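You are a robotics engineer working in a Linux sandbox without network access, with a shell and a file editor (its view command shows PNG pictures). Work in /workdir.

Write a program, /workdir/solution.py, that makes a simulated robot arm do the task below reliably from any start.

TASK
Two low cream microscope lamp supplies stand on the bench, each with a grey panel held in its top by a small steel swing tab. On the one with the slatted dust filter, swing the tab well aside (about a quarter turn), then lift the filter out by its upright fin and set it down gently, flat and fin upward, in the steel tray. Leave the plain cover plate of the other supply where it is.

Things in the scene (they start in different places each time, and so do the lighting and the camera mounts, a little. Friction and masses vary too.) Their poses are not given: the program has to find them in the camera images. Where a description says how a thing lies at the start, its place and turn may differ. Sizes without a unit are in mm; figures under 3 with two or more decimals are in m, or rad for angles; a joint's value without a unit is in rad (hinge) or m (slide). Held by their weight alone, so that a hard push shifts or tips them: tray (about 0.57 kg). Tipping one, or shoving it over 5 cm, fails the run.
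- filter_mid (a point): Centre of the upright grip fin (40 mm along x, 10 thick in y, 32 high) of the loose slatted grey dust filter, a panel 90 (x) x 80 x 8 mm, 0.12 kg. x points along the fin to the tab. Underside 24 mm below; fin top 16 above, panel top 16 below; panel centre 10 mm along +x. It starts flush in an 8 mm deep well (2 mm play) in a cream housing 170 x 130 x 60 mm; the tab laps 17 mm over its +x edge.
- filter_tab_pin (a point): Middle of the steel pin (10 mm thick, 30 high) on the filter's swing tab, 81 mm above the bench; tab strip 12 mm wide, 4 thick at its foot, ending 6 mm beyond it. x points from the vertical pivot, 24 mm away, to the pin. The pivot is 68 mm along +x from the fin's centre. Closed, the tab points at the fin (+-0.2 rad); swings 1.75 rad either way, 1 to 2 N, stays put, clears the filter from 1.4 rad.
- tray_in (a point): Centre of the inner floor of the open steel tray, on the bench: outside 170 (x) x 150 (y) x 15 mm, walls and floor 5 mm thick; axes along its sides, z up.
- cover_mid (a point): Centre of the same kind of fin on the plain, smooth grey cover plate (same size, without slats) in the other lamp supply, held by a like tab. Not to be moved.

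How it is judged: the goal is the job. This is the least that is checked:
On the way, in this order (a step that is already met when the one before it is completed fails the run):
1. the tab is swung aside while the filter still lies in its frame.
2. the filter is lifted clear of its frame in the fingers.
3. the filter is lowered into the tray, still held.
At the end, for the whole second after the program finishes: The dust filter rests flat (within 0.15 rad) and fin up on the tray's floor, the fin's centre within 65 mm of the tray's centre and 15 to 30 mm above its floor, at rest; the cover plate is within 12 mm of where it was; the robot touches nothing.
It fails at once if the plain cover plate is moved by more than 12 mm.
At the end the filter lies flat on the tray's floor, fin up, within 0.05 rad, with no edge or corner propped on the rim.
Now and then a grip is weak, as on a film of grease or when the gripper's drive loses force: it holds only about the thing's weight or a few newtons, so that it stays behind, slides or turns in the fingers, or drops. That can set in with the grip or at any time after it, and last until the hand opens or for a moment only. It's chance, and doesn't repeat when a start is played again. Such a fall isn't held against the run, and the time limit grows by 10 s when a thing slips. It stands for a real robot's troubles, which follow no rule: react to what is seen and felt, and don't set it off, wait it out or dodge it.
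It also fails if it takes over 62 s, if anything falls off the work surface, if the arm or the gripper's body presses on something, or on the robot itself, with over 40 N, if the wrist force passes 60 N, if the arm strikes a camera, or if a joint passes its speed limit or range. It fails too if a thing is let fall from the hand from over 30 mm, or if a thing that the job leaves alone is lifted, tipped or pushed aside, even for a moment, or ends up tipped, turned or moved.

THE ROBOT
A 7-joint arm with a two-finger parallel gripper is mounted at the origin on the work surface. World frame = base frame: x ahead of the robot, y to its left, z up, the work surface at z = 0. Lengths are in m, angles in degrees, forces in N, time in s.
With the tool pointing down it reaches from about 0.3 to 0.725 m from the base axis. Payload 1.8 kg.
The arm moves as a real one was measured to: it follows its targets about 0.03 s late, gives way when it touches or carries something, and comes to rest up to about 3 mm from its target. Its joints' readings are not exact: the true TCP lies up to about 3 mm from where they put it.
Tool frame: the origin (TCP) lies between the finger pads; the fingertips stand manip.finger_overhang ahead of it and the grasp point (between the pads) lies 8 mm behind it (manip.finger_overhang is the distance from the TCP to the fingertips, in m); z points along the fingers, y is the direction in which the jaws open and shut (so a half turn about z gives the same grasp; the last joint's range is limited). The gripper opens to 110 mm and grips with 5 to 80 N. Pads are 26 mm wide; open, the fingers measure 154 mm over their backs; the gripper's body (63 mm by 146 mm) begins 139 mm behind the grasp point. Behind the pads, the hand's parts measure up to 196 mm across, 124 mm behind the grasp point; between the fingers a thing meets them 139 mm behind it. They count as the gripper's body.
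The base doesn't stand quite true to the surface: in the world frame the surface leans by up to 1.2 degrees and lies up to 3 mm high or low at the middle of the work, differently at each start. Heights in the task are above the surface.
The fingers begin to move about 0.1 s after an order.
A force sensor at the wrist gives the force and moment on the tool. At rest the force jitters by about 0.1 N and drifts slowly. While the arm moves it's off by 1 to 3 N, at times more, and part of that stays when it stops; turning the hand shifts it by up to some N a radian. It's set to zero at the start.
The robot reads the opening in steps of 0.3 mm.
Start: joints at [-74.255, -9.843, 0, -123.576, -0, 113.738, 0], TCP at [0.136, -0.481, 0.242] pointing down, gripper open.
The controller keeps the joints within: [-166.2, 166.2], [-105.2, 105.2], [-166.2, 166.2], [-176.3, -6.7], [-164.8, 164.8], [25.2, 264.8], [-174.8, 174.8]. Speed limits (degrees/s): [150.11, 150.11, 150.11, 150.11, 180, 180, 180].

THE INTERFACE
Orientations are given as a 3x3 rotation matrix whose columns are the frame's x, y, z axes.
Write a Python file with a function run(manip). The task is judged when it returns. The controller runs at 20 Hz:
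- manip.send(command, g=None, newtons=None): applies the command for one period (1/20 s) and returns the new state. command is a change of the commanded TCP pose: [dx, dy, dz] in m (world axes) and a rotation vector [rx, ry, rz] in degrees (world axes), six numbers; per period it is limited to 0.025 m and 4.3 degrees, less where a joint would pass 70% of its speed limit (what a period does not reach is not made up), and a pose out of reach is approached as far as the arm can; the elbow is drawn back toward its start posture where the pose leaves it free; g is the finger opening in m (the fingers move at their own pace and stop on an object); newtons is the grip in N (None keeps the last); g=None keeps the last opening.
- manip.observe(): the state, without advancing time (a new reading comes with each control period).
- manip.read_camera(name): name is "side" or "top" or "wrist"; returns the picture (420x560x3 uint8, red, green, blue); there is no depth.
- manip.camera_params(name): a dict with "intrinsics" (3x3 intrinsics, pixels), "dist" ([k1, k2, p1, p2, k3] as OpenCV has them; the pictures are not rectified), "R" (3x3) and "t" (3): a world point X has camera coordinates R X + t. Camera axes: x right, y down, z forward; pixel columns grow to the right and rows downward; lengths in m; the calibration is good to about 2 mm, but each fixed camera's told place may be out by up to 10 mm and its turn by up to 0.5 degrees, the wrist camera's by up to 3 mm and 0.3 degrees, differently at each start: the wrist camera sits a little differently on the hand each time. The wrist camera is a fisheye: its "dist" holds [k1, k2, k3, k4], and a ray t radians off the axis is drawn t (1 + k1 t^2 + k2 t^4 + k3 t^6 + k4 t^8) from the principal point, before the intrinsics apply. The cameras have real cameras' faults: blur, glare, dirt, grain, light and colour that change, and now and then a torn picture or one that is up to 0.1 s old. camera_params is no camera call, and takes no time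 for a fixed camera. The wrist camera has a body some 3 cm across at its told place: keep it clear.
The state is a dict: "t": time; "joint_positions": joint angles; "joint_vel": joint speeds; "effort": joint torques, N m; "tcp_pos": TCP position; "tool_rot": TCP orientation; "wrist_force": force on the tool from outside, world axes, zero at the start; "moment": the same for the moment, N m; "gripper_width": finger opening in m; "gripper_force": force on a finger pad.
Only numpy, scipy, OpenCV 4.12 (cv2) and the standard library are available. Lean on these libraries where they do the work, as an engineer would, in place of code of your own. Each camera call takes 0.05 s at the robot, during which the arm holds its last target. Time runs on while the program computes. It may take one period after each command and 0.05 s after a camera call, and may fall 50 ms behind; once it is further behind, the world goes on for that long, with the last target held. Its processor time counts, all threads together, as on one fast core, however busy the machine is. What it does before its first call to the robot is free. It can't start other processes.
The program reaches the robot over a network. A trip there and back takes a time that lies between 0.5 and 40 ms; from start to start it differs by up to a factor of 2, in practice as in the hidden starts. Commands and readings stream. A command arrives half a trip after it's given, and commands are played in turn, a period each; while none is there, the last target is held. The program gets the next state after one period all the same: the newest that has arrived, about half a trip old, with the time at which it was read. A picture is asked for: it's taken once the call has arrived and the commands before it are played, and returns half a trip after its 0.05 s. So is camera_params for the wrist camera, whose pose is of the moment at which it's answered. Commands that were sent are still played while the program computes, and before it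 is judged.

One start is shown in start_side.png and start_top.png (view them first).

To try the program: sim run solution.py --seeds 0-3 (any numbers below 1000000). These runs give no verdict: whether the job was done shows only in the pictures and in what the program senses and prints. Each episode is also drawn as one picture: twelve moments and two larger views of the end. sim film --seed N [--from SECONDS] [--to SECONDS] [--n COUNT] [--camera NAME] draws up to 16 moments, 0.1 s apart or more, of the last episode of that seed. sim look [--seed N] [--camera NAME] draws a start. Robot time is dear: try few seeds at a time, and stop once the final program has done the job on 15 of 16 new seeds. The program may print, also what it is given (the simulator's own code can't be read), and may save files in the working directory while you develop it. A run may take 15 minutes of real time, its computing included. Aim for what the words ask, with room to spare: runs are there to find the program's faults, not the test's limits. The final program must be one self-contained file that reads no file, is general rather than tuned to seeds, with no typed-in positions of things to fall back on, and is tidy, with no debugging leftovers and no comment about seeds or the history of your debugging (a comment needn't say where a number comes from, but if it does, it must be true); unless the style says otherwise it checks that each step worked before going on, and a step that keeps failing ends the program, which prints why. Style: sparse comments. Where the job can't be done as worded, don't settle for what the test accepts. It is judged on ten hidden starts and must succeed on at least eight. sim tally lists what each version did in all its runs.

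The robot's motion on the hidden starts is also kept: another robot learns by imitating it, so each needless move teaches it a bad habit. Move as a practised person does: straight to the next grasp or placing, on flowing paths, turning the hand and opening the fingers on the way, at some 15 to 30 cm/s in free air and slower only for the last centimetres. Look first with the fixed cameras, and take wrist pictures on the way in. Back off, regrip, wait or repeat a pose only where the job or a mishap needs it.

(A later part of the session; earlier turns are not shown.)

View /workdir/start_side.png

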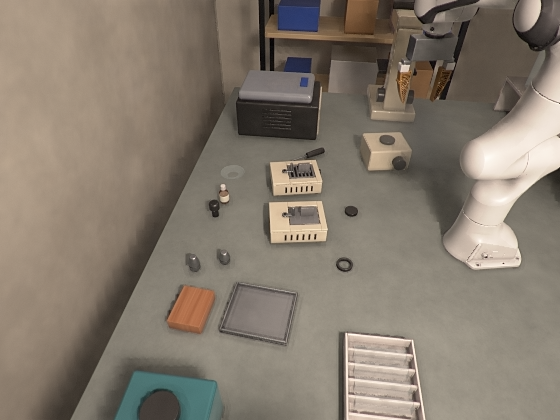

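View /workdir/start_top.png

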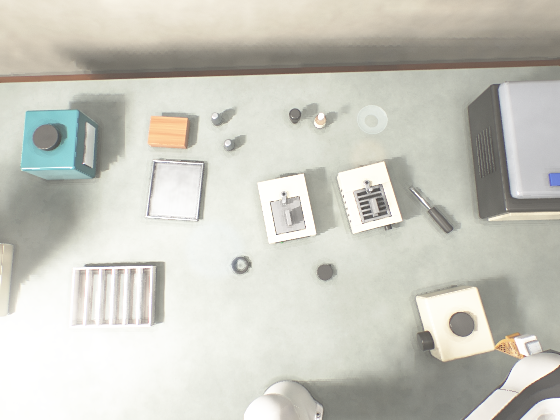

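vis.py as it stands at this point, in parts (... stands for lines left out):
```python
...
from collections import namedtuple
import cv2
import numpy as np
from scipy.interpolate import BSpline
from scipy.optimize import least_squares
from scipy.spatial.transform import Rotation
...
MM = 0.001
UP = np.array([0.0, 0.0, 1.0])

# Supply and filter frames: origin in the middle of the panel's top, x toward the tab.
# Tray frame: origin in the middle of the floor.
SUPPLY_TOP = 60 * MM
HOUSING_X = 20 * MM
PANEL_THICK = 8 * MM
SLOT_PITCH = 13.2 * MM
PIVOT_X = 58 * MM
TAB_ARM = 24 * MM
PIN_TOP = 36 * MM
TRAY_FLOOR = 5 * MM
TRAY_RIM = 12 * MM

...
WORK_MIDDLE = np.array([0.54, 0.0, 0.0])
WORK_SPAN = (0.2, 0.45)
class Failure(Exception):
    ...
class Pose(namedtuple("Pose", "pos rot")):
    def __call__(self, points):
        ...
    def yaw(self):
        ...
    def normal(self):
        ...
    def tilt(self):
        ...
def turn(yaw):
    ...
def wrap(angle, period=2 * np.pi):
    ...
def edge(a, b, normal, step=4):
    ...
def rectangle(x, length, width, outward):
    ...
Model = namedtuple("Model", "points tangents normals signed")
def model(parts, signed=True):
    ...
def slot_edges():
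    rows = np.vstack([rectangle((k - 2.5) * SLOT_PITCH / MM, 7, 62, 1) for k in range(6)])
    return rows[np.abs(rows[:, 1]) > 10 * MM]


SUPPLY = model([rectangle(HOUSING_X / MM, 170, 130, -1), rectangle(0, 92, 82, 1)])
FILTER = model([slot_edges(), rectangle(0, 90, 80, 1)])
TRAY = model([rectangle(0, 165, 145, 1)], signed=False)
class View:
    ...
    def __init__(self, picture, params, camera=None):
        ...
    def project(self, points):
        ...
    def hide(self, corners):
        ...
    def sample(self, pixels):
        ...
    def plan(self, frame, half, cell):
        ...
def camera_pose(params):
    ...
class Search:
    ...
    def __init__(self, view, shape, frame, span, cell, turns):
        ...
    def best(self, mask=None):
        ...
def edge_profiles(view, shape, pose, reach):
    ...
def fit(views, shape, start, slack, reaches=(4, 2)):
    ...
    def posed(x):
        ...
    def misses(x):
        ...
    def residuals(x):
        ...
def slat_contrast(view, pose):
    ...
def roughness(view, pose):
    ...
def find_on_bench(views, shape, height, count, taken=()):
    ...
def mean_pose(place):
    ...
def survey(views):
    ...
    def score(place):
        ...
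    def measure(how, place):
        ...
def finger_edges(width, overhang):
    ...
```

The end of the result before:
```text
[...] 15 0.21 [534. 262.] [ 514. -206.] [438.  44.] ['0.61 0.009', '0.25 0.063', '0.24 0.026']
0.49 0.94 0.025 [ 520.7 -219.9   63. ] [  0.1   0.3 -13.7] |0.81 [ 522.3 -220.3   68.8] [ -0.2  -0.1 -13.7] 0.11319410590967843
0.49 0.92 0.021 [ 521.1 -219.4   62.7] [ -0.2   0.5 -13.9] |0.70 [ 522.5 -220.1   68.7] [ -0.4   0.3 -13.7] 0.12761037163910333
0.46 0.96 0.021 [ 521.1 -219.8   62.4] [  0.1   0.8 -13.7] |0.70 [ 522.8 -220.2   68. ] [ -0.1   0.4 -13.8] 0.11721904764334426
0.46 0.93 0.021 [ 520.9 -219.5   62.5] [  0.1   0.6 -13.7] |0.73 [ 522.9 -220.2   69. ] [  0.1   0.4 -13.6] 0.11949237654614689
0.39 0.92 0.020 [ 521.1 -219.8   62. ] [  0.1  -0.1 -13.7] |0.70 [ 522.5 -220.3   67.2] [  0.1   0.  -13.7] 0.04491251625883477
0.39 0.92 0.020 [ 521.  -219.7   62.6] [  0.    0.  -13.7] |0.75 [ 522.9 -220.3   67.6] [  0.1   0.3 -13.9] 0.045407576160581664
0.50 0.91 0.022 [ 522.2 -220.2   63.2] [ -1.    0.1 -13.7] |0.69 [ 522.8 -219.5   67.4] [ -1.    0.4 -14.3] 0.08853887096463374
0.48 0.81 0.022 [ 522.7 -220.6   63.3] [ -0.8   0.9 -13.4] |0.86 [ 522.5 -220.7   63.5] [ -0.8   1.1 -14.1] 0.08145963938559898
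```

```bash
cd /workdir; cat > t2.py <<'E'
from vis import *
import pickle
from scipy.signal import find_peaks
np.set_printoptions(precision=1,suppress=True,linewidth=170)
log,pics=pickle.load(open('data/p1.pkl','rb'))
for k in (0,1,2,3,6,7):
    im,p,a,b,c=pics[k]
    v=View(im,p);tcp=Pose(c['tcp_pos'],Rotation.from_matrix(c['tool_rot']));w=c['gripper_width']/2
    for s in(-1,1): v.hide(tcp([[x,s*(w+y),z] for x in(-.015,.015) for y,z in((-.002,.013),(.004,.013),(-.002,-.11),(.06,-.11))]))
    q,sh=fit([v],SUPPLY,Pose(np.array([.521,-.22,.062]),turn(-.24)),[.005,.005,.008,.012,.012,.05],(4,2))
    g,f=v.plan(q,(600,400),.0002)
    def pk(pr,h):
        d=np.abs(np.gradient(cv2.GaussianBlur(pr,(0,0),2).ravel()));i=find_peaks(d,prominence=.7)[0];return (i-h)*.2
    print('x',pk(g[400+(70 if k>5 else 65):400+(140 if k>5 else 110)].mean(0),600))
    print('y',pk(g[:,600+160:600+175].mean(1),400))
E
python3 t2.py
```

```text
x [-65.2 -46.2 -36.2 -29.2 -21.6 -16.8  -8.6  -4.    4.    9.6  16.4  22.   29.8  36.6  47.  105.4 117. ]
y [-65.  -40.6 -31.4  -2.6   6.4  11.   31.4  40.8  65. ]
x [-64.4 -45.8 -36.6 -30.2 -22.  -17.4  -9.2  -4.6   3.6   8.6  16.2  21.6  29.4  36.   46.6 104.8]
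y [-64.6 -40.6 -31.6  -2.8  10.6  31.4  39.6  65. ]
x [-65.2 -46.  -36.6 -29.8 -22.  -16.8  -9.   -4.8   3.6   9.   16.8  21.8  29.2  36.4  42.2  46.6 105.  109.8]
y [-65.  -41.  -38.  -31.6  -2.6  10.6  31.2  40.8  65. ]
x [-64.8 -46.  -36.4 -30.6 -22.  -17.6  -9.   -4.6   3.8   9.6  16.4  21.8  29.2  36.4  46.4 105.2 118.6]
y [-64.8 -41.  -37.6 -31.6  -2.4   6.6  11.   31.4  39.8  64.8]
x [-64.4 -46.6 -42.  -36.4 -28.6 -22.  -15.8  -9.   -3.    3.4  10.   16.4  23.2  29.4  37.2  43.4  46.4 104.6]
y [-65.  -41.2 -38.2 -32.2 -13.8  -2.4   3.    8.4  30.2  40.6  65.8]
x [-65.4 -45.8 -42.2 -36.6 -28.8 -22.4 -16.   -9.6  -3.2   3.4   9.8  15.8  22.6  29.   36.8  42.8  45.8 105.2 113.2]
y [-65.6 -40.6 -37.6 -31.8 -13.4  -1.8   3.6   8.8  25.4  30.6  39.2  66.6]
```

```bash
cd /workdir; python3 - <<'E'
s=open('vis.py').read()
s=s.replace("SLOT_PITCH = 13.2 * MM","SLOT_PITCH = 13 * MM")
s=s.replace("""    rows = np.vstack([rectangle((k - 2.5) * SLOT_PITCH / MM, 7, 62, 1) for k in range(6)])
""","""    rows = np.vstack([rectangle(side * x, length, 63, 1)
                      for side in (-1, 1) for x, length in ((6.4, 6.2), (19.3, 6.2), (32.9, 7.6))])
""")
open('vis.py','w').write(s)
E
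cat > act.py <<'E'
# ---------------------------------------------------------------- motion

PERIOD = 0.05
CRUISE = 0.30
CREEP = 0.035
ACCELERATION = 0.7
TURN_RATE = 1.35
DOWN = Rotation.from_euler("x", np.pi)


def pace(pose_at, first=0.0, last=0.0, creep=0.0):
    """One pose per period along pose_at(0..1), given the end speeds and a slow final stretch."""
    u = np.linspace(0, 1, 300)
    pos, rot = pose_at(u)
    steps = np.hstack([np.diff(pos, axis=0), (rot[1:] * rot[:-1].inv()).as_rotvec() * CRUISE / TURN_RATE])
    ds = np.linalg.norm(steps, axis=1) + 1e-9
    bend = np.linalg.norm(np.diff(steps / ds[:, None], axis=0), axis=1) / ds[1:]
    speed = np.r_[first, np.clip(np.sqrt(ACCELERATION / (bend + 1e-6)), CREEP, CRUISE), last]
    s = np.r_[0, np.cumsum(ds)]
    speed = np.where(s > s[-1] - creep, np.minimum(speed, CREEP), speed)
    gain = 2 * ACCELERATION * s
    squared = np.minimum(np.minimum.accumulate(speed ** 2 - gain) + gain,
                         np.minimum.accumulate((speed ** 2 + gain)[::-1])[::-1] - gain)
    speed = np.sqrt(np.maximum(squared, 1e-8))
    t = np.r_[0, np.cumsum(2 * ds / (speed[1:] + speed[:-1]))]
    ticks = np.linspace(0, t[-1], int(t[-1] / PERIOD) + 2)[1:]
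    pos, rot = pose_at(np.interp(ticks, t, u))
    return [Pose(pos[i], rot[i]) for i in range(len(pos))]


def curve(start, vias, goal, turning=(0.0, 1.0)):
    """A spline shaped by the via points; the hand turns over the given part of it."""
    points = np.array([start.pos, *vias, goal.pos])
    k = min(2, len(points) - 1)
    spline = BSpline(np.r_[[0] * k, np.linspace(0, 1, len(points) - k + 1), [1] * k], points, k)
    spin = (goal.rot * start.rot.inv()).as_rotvec()

    def pose_at(u):
        w = np.interp(u, turning, (0, 1))
        return Pose(spline(u), Rotation.from_rotvec(np.outer(w * w * (3 - 2 * w), spin)) * start.rot)

    return pose_at


class Arm:
    def __init__(self, manip):
        self.manip = manip
        self.overhang = manip.finger_overhang
        self.state = manip.observe()
        self.target = self.tcp
        self.forces = [self.state["wrist_force"]] * 8
        self.lens = manip.camera_params("wrist")
        self.mount = self.measure_mount()

    @property
    def tcp(self):
        return Pose(np.array(self.state["tcp_pos"]), Rotation.from_matrix(self.state["tool_rot"]))

    @property
    def width(self):
        return self.state["gripper_width"]

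    @property
    def push(self):
        """The recent change of the wrist force, which leaves out the sensor's drift."""
        return self.forces[-1] - np.median(self.forces[-8:-2], axis=0)

    def measure_mount(self):
        """The wrist camera's pose in the tool frame, corrected by where it sees the fingers."""
        view = View(self.manip.read_camera("wrist"), self.lens)
        seen, share = fit([view], finger_edges(self.width, self.overhang), self.tcp,
                          [2 * MM] * 3 + [0.002] * 3, (6, 3, 2))
        tool = seen if share > 0.6 and np.linalg.norm(seen.pos - self.tcp.pos) < 5 * MM else self.tcp
        return Pose(tool.rot.apply(view.camera.pos - tool.pos, inverse=True), tool.rot.inv() * view.camera.rot)

    def step(self, pose, opening=None, newtons=None):
        spin = (pose.rot * self.target.rot.inv()).as_rotvec(degrees=True)
        self.state = self.manip.send(np.r_[pose.pos - self.target.pos, spin], opening, newtons)
        self.target = pose
        self.forces.append(np.array(self.state["wrist_force"]))

    def follow(self, poses, opening=None, stop=None):
        """Returns False if `stop` cut the move short."""
        for pose in poses:
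            self.step(pose, opening)
            if stop and stop():
                return False
        return True

    def move(self, goal, vias=(), turning=(0.0, 1.0), opening=None, stop=None, **timing):
        return self.follow(pace(curve(self.target, vias, goal, turning), **timing), opening, stop)

    def settle_fingers(self):
        widths = [self.width]
        while len(widths) < 20 and (len(widths) < 4 or np.ptp(widths[-3:]) > 0.7 * MM):
            self.step(self.target)
            widths.append(self.width)

    def release(self, opening):
        gripped = self.width
        for _ in range(20):
            self.step(self.target, opening)
            if self.width > min(gripped + 5 * MM, opening - 2 * MM):
                return
        raise Failure("the fingers do not open")

    def look(self):
        before = self.tcp
        picture = self.manip.read_camera("wrist")
        self.state = self.manip.observe()
        tool = Pose((before.pos + self.tcp.pos) / 2, self.tcp.rot)
        view = View(picture, self.lens, Pose(tool(self.mount.pos), tool.rot * self.mount.rot))
        tip, half = self.overhang / MM + 3, self.width / 2 / MM
        for side in (-1, 1):
            view.hide(tool(MM * np.array([(x, side * (half + y), z) for x in (-15, 15)
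                                          for y, z in ((-2, tip), (4, tip), (-2, -110), (62, -110))])))
        view.free[int(0.75 * len(view.free)):] = 0  # the gripper's body
        return view


# ---------------------------------------------------------------- the job

TAB_OPEN = 1.6
PIN_FORCE, FIN_FORCE = 10, 40
PIN_OPENING, FIN_OPENING = 45 * MM, 32 * MM
PIN_GRASP_HEIGHT, FIN_GRASP_HEIGHT = 17 * MM, 7 * MM  # fingertips above the panel
LOOK_HEIGHT = 70 * MM
CARRY_HEIGHT = 75 * MM
LEVEL = [5 * MM, 5 * MM, 8 * MM, 0.01, 0.01, 0.05]  # doubt in a roughly placed, level thing


class Job:
    def __init__(self, manip):
        self.manip = manip
        self.arm = Arm(manip)
        for _ in range(3):
            seen = survey(self.fixed_views())
            if seen:
                break
        else:
            raise Failure("the fixed cameras do not show both supplies and the tray")
        self.supply, self.other, tray = map(mean_pose, seen)
        self.tray = Pose(tray.pos - (TRAY_RIM - TRAY_FLOOR) * UP, tray.rot)

    def fixed_views(self):
        return [View(self.manip.read_camera(name), self.manip.camera_params(name)) for name in ("top", "side")]

    def holding(self):
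        return 6 * MM < self.arm.width < 14 * MM

    def hand(self, frame, x, height):
        return Pose(frame([x, 0, height + self.arm.overhang]), frame.rot * DOWN)

    def run(self):
        arm = self.arm
        goal = self.hand(self.supply, PIVOT_X - TAB_ARM, LOOK_HEIGHT)
        over = goal.pos + 50 * MM * UP
        middle = (arm.target.pos + over) / 2
        middle[:2] *= max(1, 0.45 / np.linalg.norm(middle[:2]))
        arm.move(goal, [middle, over], (0, 0.9), PIN_OPENING, last=CREEP)
        view = arm.look()
        _, rough = Search(view, SUPPLY, self.supply, (0.03, 0.03), 2 * MM, np.radians([-6, -3, 0, 3, 6])).best()
        pose, share = fit([view], SUPPLY, rough, LEVEL)
        print('supply', share, (pose.pos - self.supply.pos) * 1e3, pose.pos, pose.rot.as_rotvec(degrees=True))
        self.tray = Pose(self.tray.pos + pose.pos - self.supply.pos, self.tray.rot)
        self.supply = Pose(pose.pos, turn(pose.yaw))
        goal = self.hand(self.supply, PIVOT_X - TAB_ARM, PIN_GRASP_HEIGHT)
        print(arm.move(goal, [goal.pos + 0.04 * UP, goal.pos + 0.015 * UP], (0, 0.6), first=CREEP, stop=lambda: arm.push[2] > 6))
        arm.step(arm.target, 0, PIN_FORCE)
        pose, share = fit([arm.look()], SUPPLY, self.supply, LEVEL)
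        print('supply', share, (pose.pos - self.supply.pos) * 1e3, pose.rot.as_rotvec(degrees=True))
        self.supply = Pose(pose.pos, turn(pose.yaw))
        arm.settle_fingers()
        side = np.sign(self.supply.rot.apply(self.tray.pos - self.supply.pos, inverse=True)[1])
        pivot, start = self.supply([PIVOT_X, 0, 0]), arm.target

        def swing(u):
            spin = Rotation.from_rotvec(np.outer(u * side * TAB_OPEN, UP))
            return Pose(pivot + spin.apply(start.pos - pivot), spin * start.rot)
        arm.follow(pace(swing))
        print('swung', arm.width)
        arm.release(FIN_OPENING)
        goal = self.hand(self.supply, -2 * MM, FIN_GRASP_HEIGHT)
        top = self.supply.pos[2] + PIN_TOP + 12 * MM + arm.overhang
        print(arm.move(goal, [np.r_[arm.target.pos[:2], top], np.r_[goal.pos[:2], top], goal.pos + 0.015 * UP], (0.03, 0.67), stop=lambda: arm.push[2] > 6))
        arm.step(arm.target, 0, FIN_FORCE)
        view = arm.look()
        pose, share = fit([view], FILTER, self.supply, LEVEL, (2, 2))
        print('filter', share, (pose.pos - self.supply.pos) * 1e3)
        arm.settle_fingers()
        goal = self.hand(self.tray, -2 * MM, FIN_GRASP_HEIGHT + PANEL_THICK - 0.02)
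        a = arm.target.pos + CARRY_HEIGHT * UP
        b = np.r_[goal.pos[:2], a[2]]
        lead = (b - a) * min(0.45, 0.16 / np.linalg.norm(b - a))
        print(arm.move(goal, [arm.target.pos + 0.03 * UP, a, a + lead, b - lead, b, goal.pos + 0.04 * UP], (0.2, 0.8), creep=0.036,
                 stop=lambda: not self.holding() or (arm.push[2] > 3 and arm.target.pos[2] < goal.pos[2] + 0.06)))
        print('contact', (arm.tcp.pos - goal.pos) * 1e3, arm.width)
        arm.step(Pose(np.r_[arm.target.pos[:2], arm.tcp.pos[2]], arm.target.rot))
        arm.release(PIN_OPENING)
        arm.move(Pose(arm.target.pos + 0.07 * UP, arm.target.rot))
        arm.look()


def run(manip):
    try:
        Job(manip).run()
    except Failure as why:
        print(f"Stopped: {why}.")
E
cat > devtail.py <<'E'

import pickle
np.set_printoptions(precision=2,suppress=True,linewidth=170)
_run=run
class Spy:
    def __init__(s,m): s.m=m; s.log=[]; s.pics=[]; s.finger_overhang=m.finger_overhang; s.p=np.array(m.observe()['tcp_pos']); s.g=None
    def observe(s): return s.m.observe()
    def camera_params(s,n): return s.m.camera_params(n)
    def read_camera(s,n):
        im=s.m.read_camera(n); s.pics.append((n,im,s.m.observe())); return im
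    def send(s,c,g=None,newtons=None):
        if g is not None: s.g=g
        g,newtons=FAULT(s,g,newtons)
        st=s.m.send(c,g,newtons); s.p=s.p+c[:3]; s.log.append((s.p,np.array(c),s.g,st)); return st
def FAULT(s,g,n): return g,n
VIEWS=[]
_look=Arm.look
def look(self):
    v=_look(self); VIEWS.append((self.state['t'],v.grey,v.free,v.K,v.dist,v.camera.pos,v.camera.rot.as_matrix())); return v
Arm.look=look
JOBS=[]
_init=Job.__init__
def init(self,m): JOBS.append(self); _init(self,m)
Job.__init__=init
def run(manip):
    s=Spy(manip); key='%.6f'%abs(manip.camera_params('top')['t'][0]); print('key',key)
    try: _run(s)
    finally:
        j=JOBS[0]
        pickle.dump(dict(log=s.log,pics=s.pics,views=VIEWS,par={n:manip.camera_params(n) for n in('top','side')},supply=(j.supply.pos,j.supply.yaw),tray=(j.tray.pos,j.tray.yaw)),open(f'data/k_{key}.pkl','wb'))
E
cat > go.sh <<'E'
#!/bin/bash
# usage: go.sh seeds [extra-tail] 
cat vis.py act.py > solution.py; cat solution.py devtail.py $2 > dev.py
sim run dev.py --seeds $1 | tee out.txt
awk '/^seed [0-9]+:/{s=$2; sub(":","",s)} $1=="key"{print "mv data/k_"$2".pkl data/r"s".pkl"}' out.txt | bash
E
chmod +x go.sh; ./go.sh 0-2
cat > lg.py <<'E'
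import pickle,sys,numpy as np
np.set_printoptions(precision=1,suppress=True,linewidth=170)
d=pickle.load(open(f'data/r{sys.argv[1]}.pkl','rb'));a,b,k=float(sys.argv[2]),float(sys.argv[3]),int(sys.argv[4])
for p,c,g,s in d['log'][::k]:
    if a<=s['t']<=b: print('%.2f'%s['t'],p*1e3,(s['tcp_pos']-p)*1e3,'v%.0f w%.1f'%(np.linalg.norm(c[:3])*2e4,c[5]),'F',s['wrist_force'],'g %.1f %.1f'%(s['gripper_width']*1e3,s['gripper_force']))
E
python3 lg.py 0 2.3 30 2
```

```text
seed 0: ran (13.83 s, 0.22 s of it while the program computed)
  peaks (forces smoothed over 0.04 s; joint_speed as a share of its limit): {'wrist_N': 8.59, 'joint_speed': 0.43}
  printed:
    key 0.008952
    supply 0.9428571428571428 [-1.09 -9.73  0.95] [ 0.52 -0.22  0.06] [  0.1    0.23 -13.73]
    True
    supply 0.926829268292683 [ 0.25 -0.18  0.45] [  0.04   0.07 -13.9 ]
    swung 0.007383
    True
    filter 0.7653061224489796 [ 0.83 -0.63  4.21]
    False
    contact [-0.47 -2.17 27.16] 0.007704
seed 1: ran (13.97 s, 0.22 s of it while the program computed)
  peaks (forces smoothed over 0.04 s; joint_speed as a share of its limit): {'wrist_N': 4.92, 'joint_speed': 0.43}
  printed:
    key 0.029572
    supply 0.8873239436619719 [  1.56 -11.06   1.15] [ 0.51 -0.01  0.06] [ 0.2   1.13 12.68]
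    True
    supply 0.8452380952380952 [ 0.42 -0.22 -0.86] [-0.16  0.42 12.78]
    swung 0.007383
    True
    filter 0.58 [2.78 0.89 9.64]
    False
    contact [-0.69 -1.67 17.89] 0.007704
seed 2: ran (15.1 s, 0.22 s of it while the program computed)
  peaks (forces smoothed over 0.04 s; joint_speed as a share of its limit): {'wrist_N': 7.13, 'joint_speed': 0.41}
  printed:
    key 0.021654
    supply 0.9568965517241379 [-12.06 -11.28   3.29] [0.5  0.23 0.06] [ -0.05   0.09 -11.8 ]
    True
    supply 0.925 [-0.36  0.2  -0.04] [ -0.1   -0.06 -11.72]
    swung 0.007383
    True
    filter 0.7864077669902912 [ 0.97 -0.05  2.5 ]
    False
    contact [-0.87 -0.92 13.84] 0.007704
seed 0 drawn, picture: /workdir/pics/film_20_0.png
seed 1 drawn, picture: /workdir/pics/film_20_1.png
seed 2 drawn, picture: /workdir/pics/film_20_2.png
3 run
2.37 [ 518.7 -241.1  187.8] [-8.9 -3.4  3.4] v222 w2.5 F [-3.6 -0.9 -0.1] g 44.9 0.0
2.47 [ 534.6 -231.2  179.3] [-7.5 -2.4  4.3] v195 w2.0 F [-2.8 -0.5  0.4] g 44.9 0.0
2.57 [ 546.  -224.1  169.6] [-4.7 -0.6  4.3] v158 w1.1 F [-2.3 -0.7  0.4] g 44.9 0.0
2.67 [ 553.  -219.8  159.7] [-2.6  0.5  3.7] v120 w0.2 F [-2.6 -0.5 -0.4] g 44.9 0.0
2.77 [ 556.7 -217.4  147.9] [-1.9  0.3  5.4] v120 w0.0 F [-2.7 -0.3 -0.4] g 44.9 0.0
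2.87 [ 557.3 -217.1  141. ] [-0.2  0.3  2.1] v52 w0.0 F [-2.9 -1.4 -0.7] g 44.9 0.0
3.03 [ 556.7 -221.4  135.6] [0.2 2.9 2.5] v87 w-0.1 F [-2.8 -0.5  0.9] g 44.9 0.0
3.13 [ 556.1 -226.9  123.6] [-0.8  2.9 10.9] v145 w-0.6 F [-3.4 -0.7  2.5] g 44.9 0.0
3.23 [ 555.9 -227.8  110.3] [-2.2 -1.8  9.4] v133 w-0.2 F [-3.5 -2.9  0.5] g 44.9 0.0
3.33 [ 555.9 -227.8   96.8] [-1.5 -1.5  4. ] v122 w0.0 F [-3.2 -2.  -1.7] g 44.9 0.0
3.43 [ 555.9 -227.8   89.8] [-0.1  1.1 -1.1] v52 w0.0 F [-3.2 -0.4 -1.8] g 44.9 0.0
3.53 [ 555.9 -227.8   89. ] [ 0.   0.4 -2.2] v0 w0.0 F [-3.1 -0.6 -1. ] g 44.9 0.0
3.69 [ 555.9 -227.8   89. ] [ 0.3 -1.8  0.5] v0 w0.0 F [-3.4 -1.3  0.2] g 22.1 0.0
3.79 [ 555.9 -227.8   89. ] [ 0.1 -0.6  0.3] v0 w0.0 F [-3.5 -1.   0.1] g 7.4 10.0
3.89 [ 555.9 -227.9   89. ] [ 0.1 -0.6  0.3] v2 w0.3 F [-3.2 -0.4  0.6] g 7.4 10.0
3.99 [ 555.8 -228.6   89. ] [ 0.2 -0.1  0.3] v9 w1.1 F [-3.5  0.1  1.4] g 7.4 10.0
4.09 [ 555.5 -230.1   89. ] [0.1 0.5 0.3] v17 w1.9 F [-2.7 -0.5  0.4] g 7.4 10.0
4.19 [ 555.2 -232.2   89. ] [0.  1.2 0.3] v24 w2.8 F [-2.  -1.4 -0.9] g 7.4 10.0
4.29 [ 555.2 -235.2   89. ] [-0.1  2.1  0.3] v31 w3.7 F [-3.2 -0.8 -0.6] g 7.4 10.0
4.39 [ 555.6 -238.3   89. ] [-0.4  1.9  0.2] v32 w3.8 F [-4.3 -0.5  0.1] g 7.4 10.0
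4.49 [ 556.4 -241.4   89. ] [-0.8  2.   0.2] v32 w3.8 F [-3.9 -1.  -0.1] g 7.4 10.0
4.59 [ 557.6 -244.4   89. ] [-1.1  1.9  0.2] v32 w3.8 F [-4.  -2.  -0.2] g 7.4 10.0
4.69 [ 559.2 -247.2   89. ] [-1.4  1.9  0.2] v32 w3.8 F [-4.8 -3.   0.5] g 7.4 10.0
4.79 [ 561.1 -249.7   89. ] [-1.7  1.8  0.2] v32 w3.8 F [-4.8 -2.9 -0.1] g 7.4 10.0
4.89 [ 563.3 -252.    89. ] [-1.9  1.6  0.1] v32 w3.8 F [-4.4 -3.3  0.5] g 7.4 10.0
4.99 [ 565.9 -254.    89. ] [-2.2  1.5  0.1] v32 w3.8 F [-4.  -3.7  0.4] g 7.4 10.0
5.09 [ 568.6 -255.6   89. ] [-2.4  1.2  0.1] v31 w3.7 F [-4.9 -4.  -0.3] g 7.4 10.0
5.19 [ 570.9 -256.6   89. ] [-2.2  0.9  0.1] v24 w2.8 F [-4.7 -5.2  0.4] g 7.4 10.0
5.29 [ 572.7 -257.2   89. ] [-2.   0.7  0.1] v17 w1.9 F [-4.  -4.8  0.2] g 7.4 10.0
5.39 [ 573.8 -257.5   89. ] [-1.8  0.5  0.1] v9 w1.1 F [-4.2 -3.7  0.2] g 7.4 10.0
5.49 [ 574.1 -257.5   89. ] [-1.5  0.4  0.1] v2 w0.3 F [-4.  -4.5  0.3] g 7.4 10.0
5.59 [ 574.1 -257.5   89. ] [-1.4  0.3  0. ] v0 w0.0 F [-4.4 -3.9  0.9] g 7.4 10.0
5.69 [ 574.1 -257.5   89. ] [-1.2 -0.8  0.3] v0 w0.0 F [-2.7 -6.   0. ] g 24.4 0.0
5.79 [ 574.  -257.5   92.3] [-0.6 -2.  -2.6] v50 w0.0 F [-2.9 -6.3 -0.5] g 31.1 0.0
5.89 [ 573.3 -257.    98.8] [ 1.2 -2.7 -5.7] v64 w-0.4 F [-2.3 -6.6 -1. ] g 31.8 0.0
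5.99 [ 571.7 -255.8  105. ] [ 1.9 -2.9 -3.7] v64 w-1.6 F [-2.2 -5.3 -0.1] g 32.1 0.0
6.09 [ 569.2 -254.   110.2] [ 2.4 -3.6 -0.5] v60 w-2.5 F [-2.5 -5.6  0.4] g 32.1 0.0
6.19 [ 565.7 -251.5  114.4] [ 2.9 -3.8 -0.5] v61 w-3.4 F [-3.1 -6.1  0.3] g 32.1 0.0
6.29 [ 561.4 -248.4  117.4] [ 2.8 -3.7 -1.4] v60 w-3.7 F [-3.9 -5.9  0.1] g 32.1 0.0
6.39 [ 556.9 -245.1  119.2] [ 2.4 -3.5 -0.5] v59 w-3.7 F [-3.6 -5.  -0.2] g 32.1 0.0
6.49 [ 552.  -241.6  120.2] [ 2.2 -3.3  0.7] v62 w-3.7 F [-4.4 -4.4 -0.4] g 32.1 0.0
6.59 [ 546.7 -237.8  120.4] [ 2.4 -3.5  0.8] v66 w-3.7 F [-4.1 -4.3 -0.3] g 32.1 0.0
6.69 [ 541.6 -234.1  120.2] [ 2.1 -3.3  0.3] v61 w-3.7 F [-2.9 -3.4  0.1] g 32.1 0.0
6.79 [ 537.  -230.8  119.7] [ 1.8 -3.   0.4] v56 w-3.7 F [-4.2 -3.3 -0.2] g 32.1 0.0
6.89 [ 532.8 -227.8  118.9] [ 1.6 -2.8  0.8] v51 w-3.7 F [-3.9 -2.8  0.9] g 32.1 0.0
6.99 [ 529.  -225.   117.7] [ 1.4 -2.7  1.1] v48 w-3.7 F [-3.7 -2.3  0.2] g 32.1 0.0
7.09 [ 525.7 -222.6  115.9] [ 1.  -2.5  1.1] v42 w-3.4 F [-4.2 -1.4  0.4] g 32.1 0.0
7.19 [ 523.4 -221.   113.7] [ 0.4 -2.   1.2] v34 w-2.5 F [-3.7 -1.   0.4] g 32.1 0.0
7.29 [ 521.9 -219.9  111.3] [ 0.  -1.6  1.4] v30 w-1.6 F [-3.8 -1.3 -0.2] g 32.1 0.0
7.39 [ 521.3 -219.5  108.4] [-0.4 -1.3  1.7] v30 w-0.7 F [-3.3 -1.   0.4] g 32.1 0.0
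7.49 [ 521.2 -219.4  103.8] [-1.1 -0.9  3.8] v59 w0.0 F [-3.3 -0.9  0.7] g 32.1 0.0
7.59 [ 521.2 -219.4   92.9] [-1.4 -0.7  9.1] v126 w0.0 F [-3.2 -1.   1.6] g 32.1 0.0
7.69 [ 521.2 -219.4   82.8] [-1.6 -0.7  6. ] v84 w0.0 F [-3.8 -0.8  0.3] g 32.1 0.0
7.79 [ 521.2 -219.4   79.4] [-1.1 -0.8 -2.7] v17 w0.0 F [-3.3 -0.7 -2.5] g 32.1 0.0
7.96 [ 521.2 -219.4   79.4] [ 0.8 -1.7 -0.5] v0 w0.0 F [-3.3 -1.2  0.3] g 22.8 0.0
8.06 [ 521.2 -219.4   79.4] [ 0.2 -1.3  1.3] v0 w0.0 F [-3.  -0.8 -0.6] g 7.7 40.0
8.16 [ 521.2 -219.4   79.4] [-0.1 -1.3  1. ] v0 w0.0 F [-2.9 -1.2  1.2] g 7.7 40.0
8.26 [ 521.2 -219.4   82.9] [ 0.1 -1.3 -2.3] v49 w0.0 F [-3.  -0.9 -0.6] g 7.7 40.0
8.36 [ 521.2 -219.4   93.3] [ 0.3 -1.4 -9.6] v121 w0.0 F [-3.4 -1.7 -3.3] g 7.7 40.0
8.46 [ 521.2 -219.4  110.5] [  1.   -1.8 -13.4] v189 w0.0 F [-3.5 -1.1 -3.1] g 7.7 40.0
8.56 [ 521.2 -219.4  126.9] [ 1.1 -2.1 -7.2] v146 w0.0 F [-3.1 -1.7 -0.3] g 7.7 40.0
8.66 [ 521.3 -218.4  136.8] [-0.  -2.6  0.9] v89 w0.0 F [-3.4 -2.2  1.3] g 7.7 40.0
8.76 [ 521.4 -210.4  144.5] [-0.8 -7.8 -1.5] v126 w0.0 F [-3.4 -2.4 -0.9] g 7.7 40.0
8.86 [ 521.9 -193.6  150.2] [  0.5 -14.   -4.8] v196 w0.0 F [-3.7 -4.  -2.7] g 7.7 40.0
8.96 [ 522.5 -169.1  153.4] [  1.9 -15.6  -2.1] v265 w0.0 F [-3.3 -3.9 -0.9] g 7.7 40.0
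9.06 [ 523.2 -139.5  154.4] [  1.3 -14.3   1.5] v298 w0.1 F [-4.  -2.2  0.4] g 7.7 40.0
9.16 [ 523.9 -109.7  154.4] [ -0.7 -12.1   1.2] v298 w0.1 F [-3.3 -0.7 -0.5] g 7.7 40.0
9.26 [524.7 -79.9 154.4] [ -0.5 -12.8  -0.5] v298 w0.1 F [-3.1 -1.5 -1.1] g 7.7 40.0
9.36 [525.4 -50.1 154.4] [ -0.1 -13.8  -0.8] v298 w0.1 F [-3.  -1.3 -1.1] g 7.7 40.0
9.46 [526.2 -20.3 154.4] [ -0.3 -13.5  -0.1] v298 w0.1 F [-3.4 -2.  -0.3] g 7.7 40.0
9.56 [526.9   9.5 154.4] [ -0.6 -13.    0.2] v298 w0.1 F [-2.6 -1.4 -1.2] g 7.7 40.0
9.66 [527.6  39.3 154.4] [ -1.6 -13.3   0.2] v298 w0.1 F [-2.6 -2.2 -0.5] g 7.7 40.0
9.76 [528.4  69.1 154.4] [ -2.6 -13.4   0.2] v298 w0.1 F [-3.2 -1.7 -0.9] g 7.7 40.0
9.86 [529.1  98.9 154.4] [ -2.  -12.6   0.1] v298 w0.1 F [-3.9 -1.7 -0.9] g 7.7 40.0
9.96 [529.9 128.7 154.4] [ -1.3 -12.2  -0.4] v298 w0.1 F [-3.9 -1.4 -1.7] g 7.7 40.0
10.06 [530.6 158.5 154.4] [ -1.6 -12.5  -0.7] v298 w0.1 F [-3.1 -0.6 -1.1] g 7.7 40.0
10.16 [531.3 188.3 154.4] [ -1.9 -12.6  -0.4] v298 w0.1 F [-3.8 -0.7 -1.8] g 7.7 40.0
10.26 [532.1 218.1 154.4] [ -2.  -12.6  -0.3] v298 w0.1 F [-4.3 -1.3 -1.5] g 7.7 40.0
10.36 [532.8 247.9 154.4] [ -2.1 -12.8  -0.5] v298 w0.1 F [-3.3 -2.2 -1.2] g 7.7 40.0
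10.46 [533.5 277.7 153.2] [ -2.1 -12.8   0.4] v298 w0.1 F [-3.  -1.3 -1.3] g 7.7 40.0
10.56 [534.2 303.1 147.3] [-2.3 -9.5  4. ] v244 w0.0 F [-2.8 -0.4  0.5] g 7.7 40.0
10.66 [534.6 320.2 137.5] [-3.3 -3.9  5.7] v184 w0.0 F [-2.8  0.2  0.5] g 7.7 40.0
10.76 [534.8 330.3 124.4] [-3.6 -2.4  6. ] v165 w0.0 F [-4.2 -0.5  0.2] g 7.7 40.0
10.86 [535.  334.6 106.9] [-1.9 -1.7  8.6] v190 w0.0 F [-3.7 -1.2 -0.1] g 7.7 40.0
10.96 [535.  334.7  83.9] [-1.5 -0.5 12.7] v239 w0.0 F [-2.4 -0.7  0.5] g 7.7 40.0
11.06 [535.  334.7  64.7] [-2.  -1.5  7.5] v175 w0.0 F [-3.1 -1.1 -1.4] g 7.7 40.0
11.16 [535.  334.7  52.5] [-1.6 -1.7 -0.1] v105 w0.0 F [-4.  -1.  -3.9] g 7.7 40.0
11.26 [535.  334.7  46.9] [-0.6 -1.1 -2.1] v42 w0.0 F [-3.5 -1.4 -2.5] g 7.7 40.0
11.36 [535.  334.7  43.4] [-0.1 -1.3  1.2] v35 w0.0 F [-3.8 -1.2 -0.4] g 7.7 40.0
11.46 [535.  334.7  39.9] [-0.3 -1.9  3.2] v35 w0.0 F [-3.2 -1.4 -0.5] g 7.7 40.0
11.56 [535.  334.7  36.4] [-0.5 -2.2  2.7] v35 w0.0 F [-8.9 -4.9 22.3] g 7.7 40.0
11.66 [535.  334.7  39.1] [ 0.2 -1.7  0.2] v0 w0.0 F [-3.4 -1.4  1. ] g 7.7 40.0
11.76 [535.  334.7  39.1] [ 0.1 -1.7  0.2] v0 w0.0 F [-3.3 -1.1  0.3] g 12.5 0.0
11.86 [535.  334.7  39.9] [-0.1 -1.7 -0.9] v17 w0.0 F [-3.3 -1.1 -0.2] g 38.8 0.0
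11.96 [535.  334.7  46.6] [ 0.5 -1.2 -5.9] v83 w0.0 F [-2.9 -1.2 -1.8] g 44.3 0.0
12.06 [535.  334.7  59.8] [  1.6  -0.7 -10.4] v149 w0.0 F [-3.2 -0.6 -2.6] g 44.9 0.0
12.16 [535.  334.7  79.3] [  1.8  -0.8 -11.8] v207 w0.0 F [-3.1 -1.  -2.2] g 44.9 0.0
12.26 [535.  334.7  95.9] [ 1.7 -0.9 -5.1] v149 w0.0 F [-3.3 -0.1  1. ] g 44.9 0.0
12.36 [535.  334.7 105.8] [ 0.7 -1.3  1.4] v83 w0.0 F [-3.1 -0.7  2. ] g 44.9 0.0
12.46 [535.  334.7 109.1] [ 0.2 -1.5  2.3] v17 w0.0 F [-3.2 -0.8  0.7] g 44.9 0.0
```

View /workdir/pics/film_20_0.png

```bash
cd /workdir; cat > wp.py <<'E'
import pickle,sys,numpy as np,cv2
R=[]
for s in sys.argv[1:]:
    d=pickle.load(open(f'data/r{s}.pkl','rb'))
    I=[cv2.resize(im[130:330,155:380,::-1],None,fx=2,fy=2,interpolation=cv2.INTER_CUBIC) for n,im,st in d['pics'] if n=='wrist'][1:]
    while len(I)%4:I.append(I[0]*0)
    R+=[np.hstack(I[i:i+4]) for i in range(0,len(I),4)]
cv2.imwrite('m.png',np.vstack(R))
E
python3 wp.py 0 1 2; python3 lg.py 0 11.3 11.8 1;python3 lg.py 1 11.0 12 1; python3 lg.py 2 12.5 13.1 1
```

View /workdir/m.png

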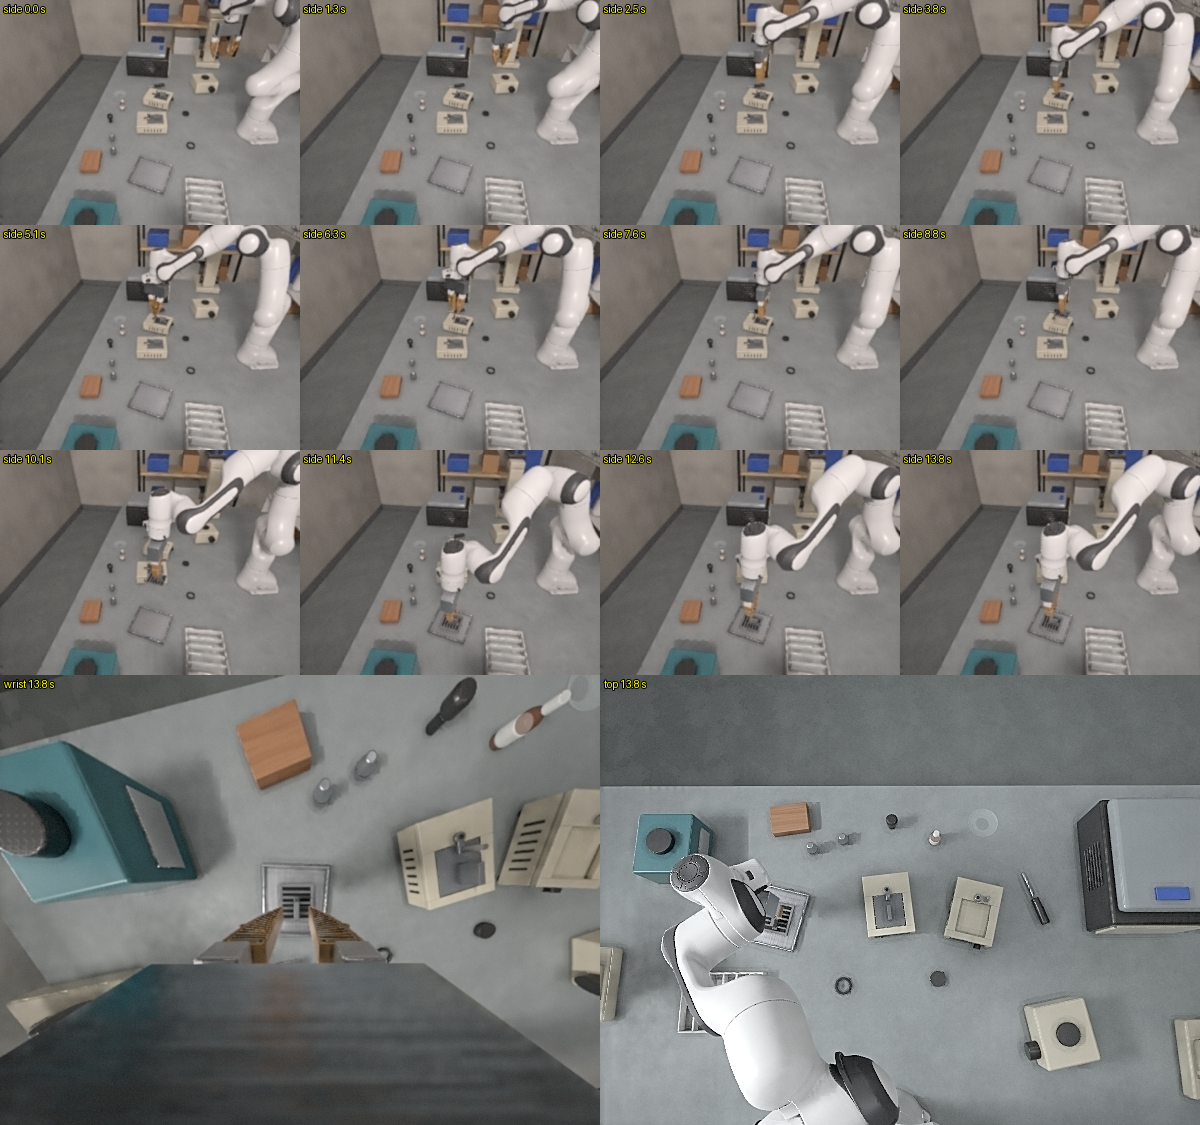

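```text
11.31 [535.  334.7  45.1] [-0.3 -1.2 -0.7] v35 w0.0 F [-3.4 -1.2 -1. ] g 7.7 40.0
11.36 [535.  334.7  43.4] [-0.1 -1.3  1.2] v35 w0.0 F [-3.8 -1.2 -0.4] g 7.7 40.0
11.41 [535.  334.7  41.7] [-0.1 -1.6  2.6] v35 w0.0 F [-3.3 -1.3 -0.6] g 7.7 40.0
11.46 [535.  334.7  39.9] [-0.3 -1.9  3.2] v35 w0.0 F [-3.2 -1.4 -0.5] g 7.7 40.0
11.51 [535.  334.7  38.2] [-0.5 -2.1  3.1] v35 w0.0 F [-3.4 -1.2 -1. ] g 7.7 40.0
11.56 [535.  334.7  36.4] [-0.5 -2.2  2.7] v35 w0.0 F [-8.9 -4.9 22.3] g 7.7 40.0
11.61 [535.  334.7  39.1] [ 0.1 -1.8  0.2] v53 w0.0 F [-2.9 -1.   0.9] g 7.7 40.0
11.66 [535.  334.7  39.1] [ 0.2 -1.7  0.2] v0 w0.0 F [-3.4 -1.4  1. ] g 7.7 40.0
11.71 [535.  334.7  39.1] [ 0.2 -1.7  0.2] v0 w0.0 F [-3.3 -1.2  0.9] g 7.7 40.0
11.76 [535.  334.7  39.1] [ 0.1 -1.7  0.2] v0 w0.0 F [-3.3 -1.1  0.3] g 12.5 0.0
11.03 [629.6 234.9  52.4] [-1.6 -1.7  0.1] v104 w0.0 F [ 0.2  2.  -3.6] g 7.7 40.0
11.07 [629.6 234.9  49. ] [-1.1 -1.5 -1.5] v68 w0.0 F [ 0.4  2.6 -2.8] g 7.7 40.0
11.12 [629.6 234.9  46.9] [-0.7 -1.2 -1.7] v41 w0.0 F [ 1.   2.8 -2.9] g 7.7 40.0
11.18 [629.6 234.9  45.2] [-0.7 -1.  -0.4] v35 w0.0 F [ 0.6  2.6 -1.4] g 7.7 40.0
11.22 [629.6 234.9  43.5] [-0.6 -1.   1.4] v35 w0.0 F [ 0.9  2.9 -0.8] g 7.7 40.0
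11.28 [629.6 234.9  41.7] [-0.7 -1.3  2.7] v35 w0.0 F [ 0.8  2.9 -0.6] g 7.7 40.0
11.32 [629.6 234.9  40. ] [-0.9 -1.7  3.3] v35 w0.0 F [ 0.8  3.  -0.5] g 7.7 40.0
11.38 [629.6 234.9  38.3] [-1.  -2.   3.1] v35 w0.0 F [ 1.1  2.8 -0.5] g 7.7 40.0
11.43 [629.6 234.9  36.5] [-1.  -2.1  2.4] v35 w0.0 F [ 0.9  2.5 -1.3] g 7.7 40.0
11.47 [629.6 234.9  34.8] [-0.9 -2.1  1.7] v35 w0.0 F [ 1.   2.4 -1.6] g 7.7 40.0
11.53 [629.6 234.9  33.1] [-0.8 -1.9  1.2] v35 w0.0 F [ 1.   2.4 -1.7] g 7.7 40.0
11.57 [629.6 234.9  31.3] [-0.8 -1.8  1.2] v35 w0.0 F [ 0.8  2.7 -1.5] g 7.7 40.0
11.62 [629.6 234.9  29.6] [-0.8 -1.7  1.5] v35 w0.0 F [ 0.7  2.6 -1.3] g 7.7 40.0
11.68 [629.6 234.9  27.9] [-0.7 -1.7  2.2] v35 w0.0 F [-2.2  1.5  8.1] g 7.7 40.0
11.72 [629.6 234.9  30. ] [-0.4 -1.6  0. ] v43 w0.0 F [0.4 2.3 0. ] g 7.7 40.0
11.78 [629.6 234.9  30. ] [-0.4 -1.6  0. ] v0 w0.0 F [0.7 2.8 0.3] g 7.7 40.0
11.82 [629.6 234.9  30. ] [-0.4 -1.5  0. ] v0 w0.0 F [0.8 2.7 0.5] g 7.7 40.0
11.88 [629.6 234.9  30. ] [-0.4 -1.5  0.1] v0 w0.0 F [0.7 2.6 0.1] g 10.9 0.0
11.93 [629.6 234.9  30. ] [-0.4 -1.6  0. ] v0 w0.0 F [ 0.9  2.6 -0.1] g 24.7 0.0
11.97 [629.6 234.9  30.9] [-0.4 -1.6 -0.8] v17 w0.0 F [ 0.9  2.5 -0.2] g 37.9 0.0
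12.53 [ 420.  -250.9   35.2] [-1.3 -0.5  1.7] v35 w0.0 F [ 0.2  0.4 -1.4] g 7.7 40.0
12.57 [ 420.  -250.9   33.5] [-1.2 -0.6  1.7] v35 w0.0 F [ 0.2  0.8 -1.4] g 7.7 40.0
12.62 [ 420.  -250.9   31.7] [-1.1 -0.7  1.9] v35 w0.0 F [-0.2  0.4 -0.8] g 7.7 40.0
12.68 [ 420.  -250.9   30. ] [-1.2 -0.7  2.3] v35 w0.0 F [-0.2  0.6 -0.6] g 7.7 40.0
12.72 [ 420.  -250.9   28.3] [-1.2 -0.7  2.5] v35 w0.0 F [ 0.4  0.4 -0.4] g 7.7 40.0
12.78 [ 420.  -250.9   26.5] [-1.3 -0.6  2.6] v35 w0.0 F [ 0.2  1.1 -0.7] g 7.7 40.0
12.82 [ 420.  -250.9   24.8] [-0.9 -0.9  3.3] v35 w0.0 F [-1.7  1.4  8. ] g 7.7 40.0
12.88 [ 420.  -250.9   28.1] [-0.3 -1.1  0.1] v66 w0.0 F [-1.1  0.7  4.2] g 7.7 40.0
12.93 [ 420.  -250.9   28.1] [-0.1 -1.1  0.4] v0 w0.0 F [-0.5  0.6  1.6] g 7.7 40.0
12.97 [ 420.  -250.9   28.1] [ 0.  -1.   0.5] v0 w0.0 F [-0.3  0.3  1.2] g 7.7 40.0
13.03 [ 420.  -250.9   28.1] [ 0.1 -0.8  0.4] v0 w0.0 F [-0.3  0.7 -0. ] g 12.5 0.0
13.07 [ 420.  -250.9   28.1] [ 0.1 -0.6  0.3] v0 w0.0 F [0.  0.5 0.3] g 27.6 0.0
```

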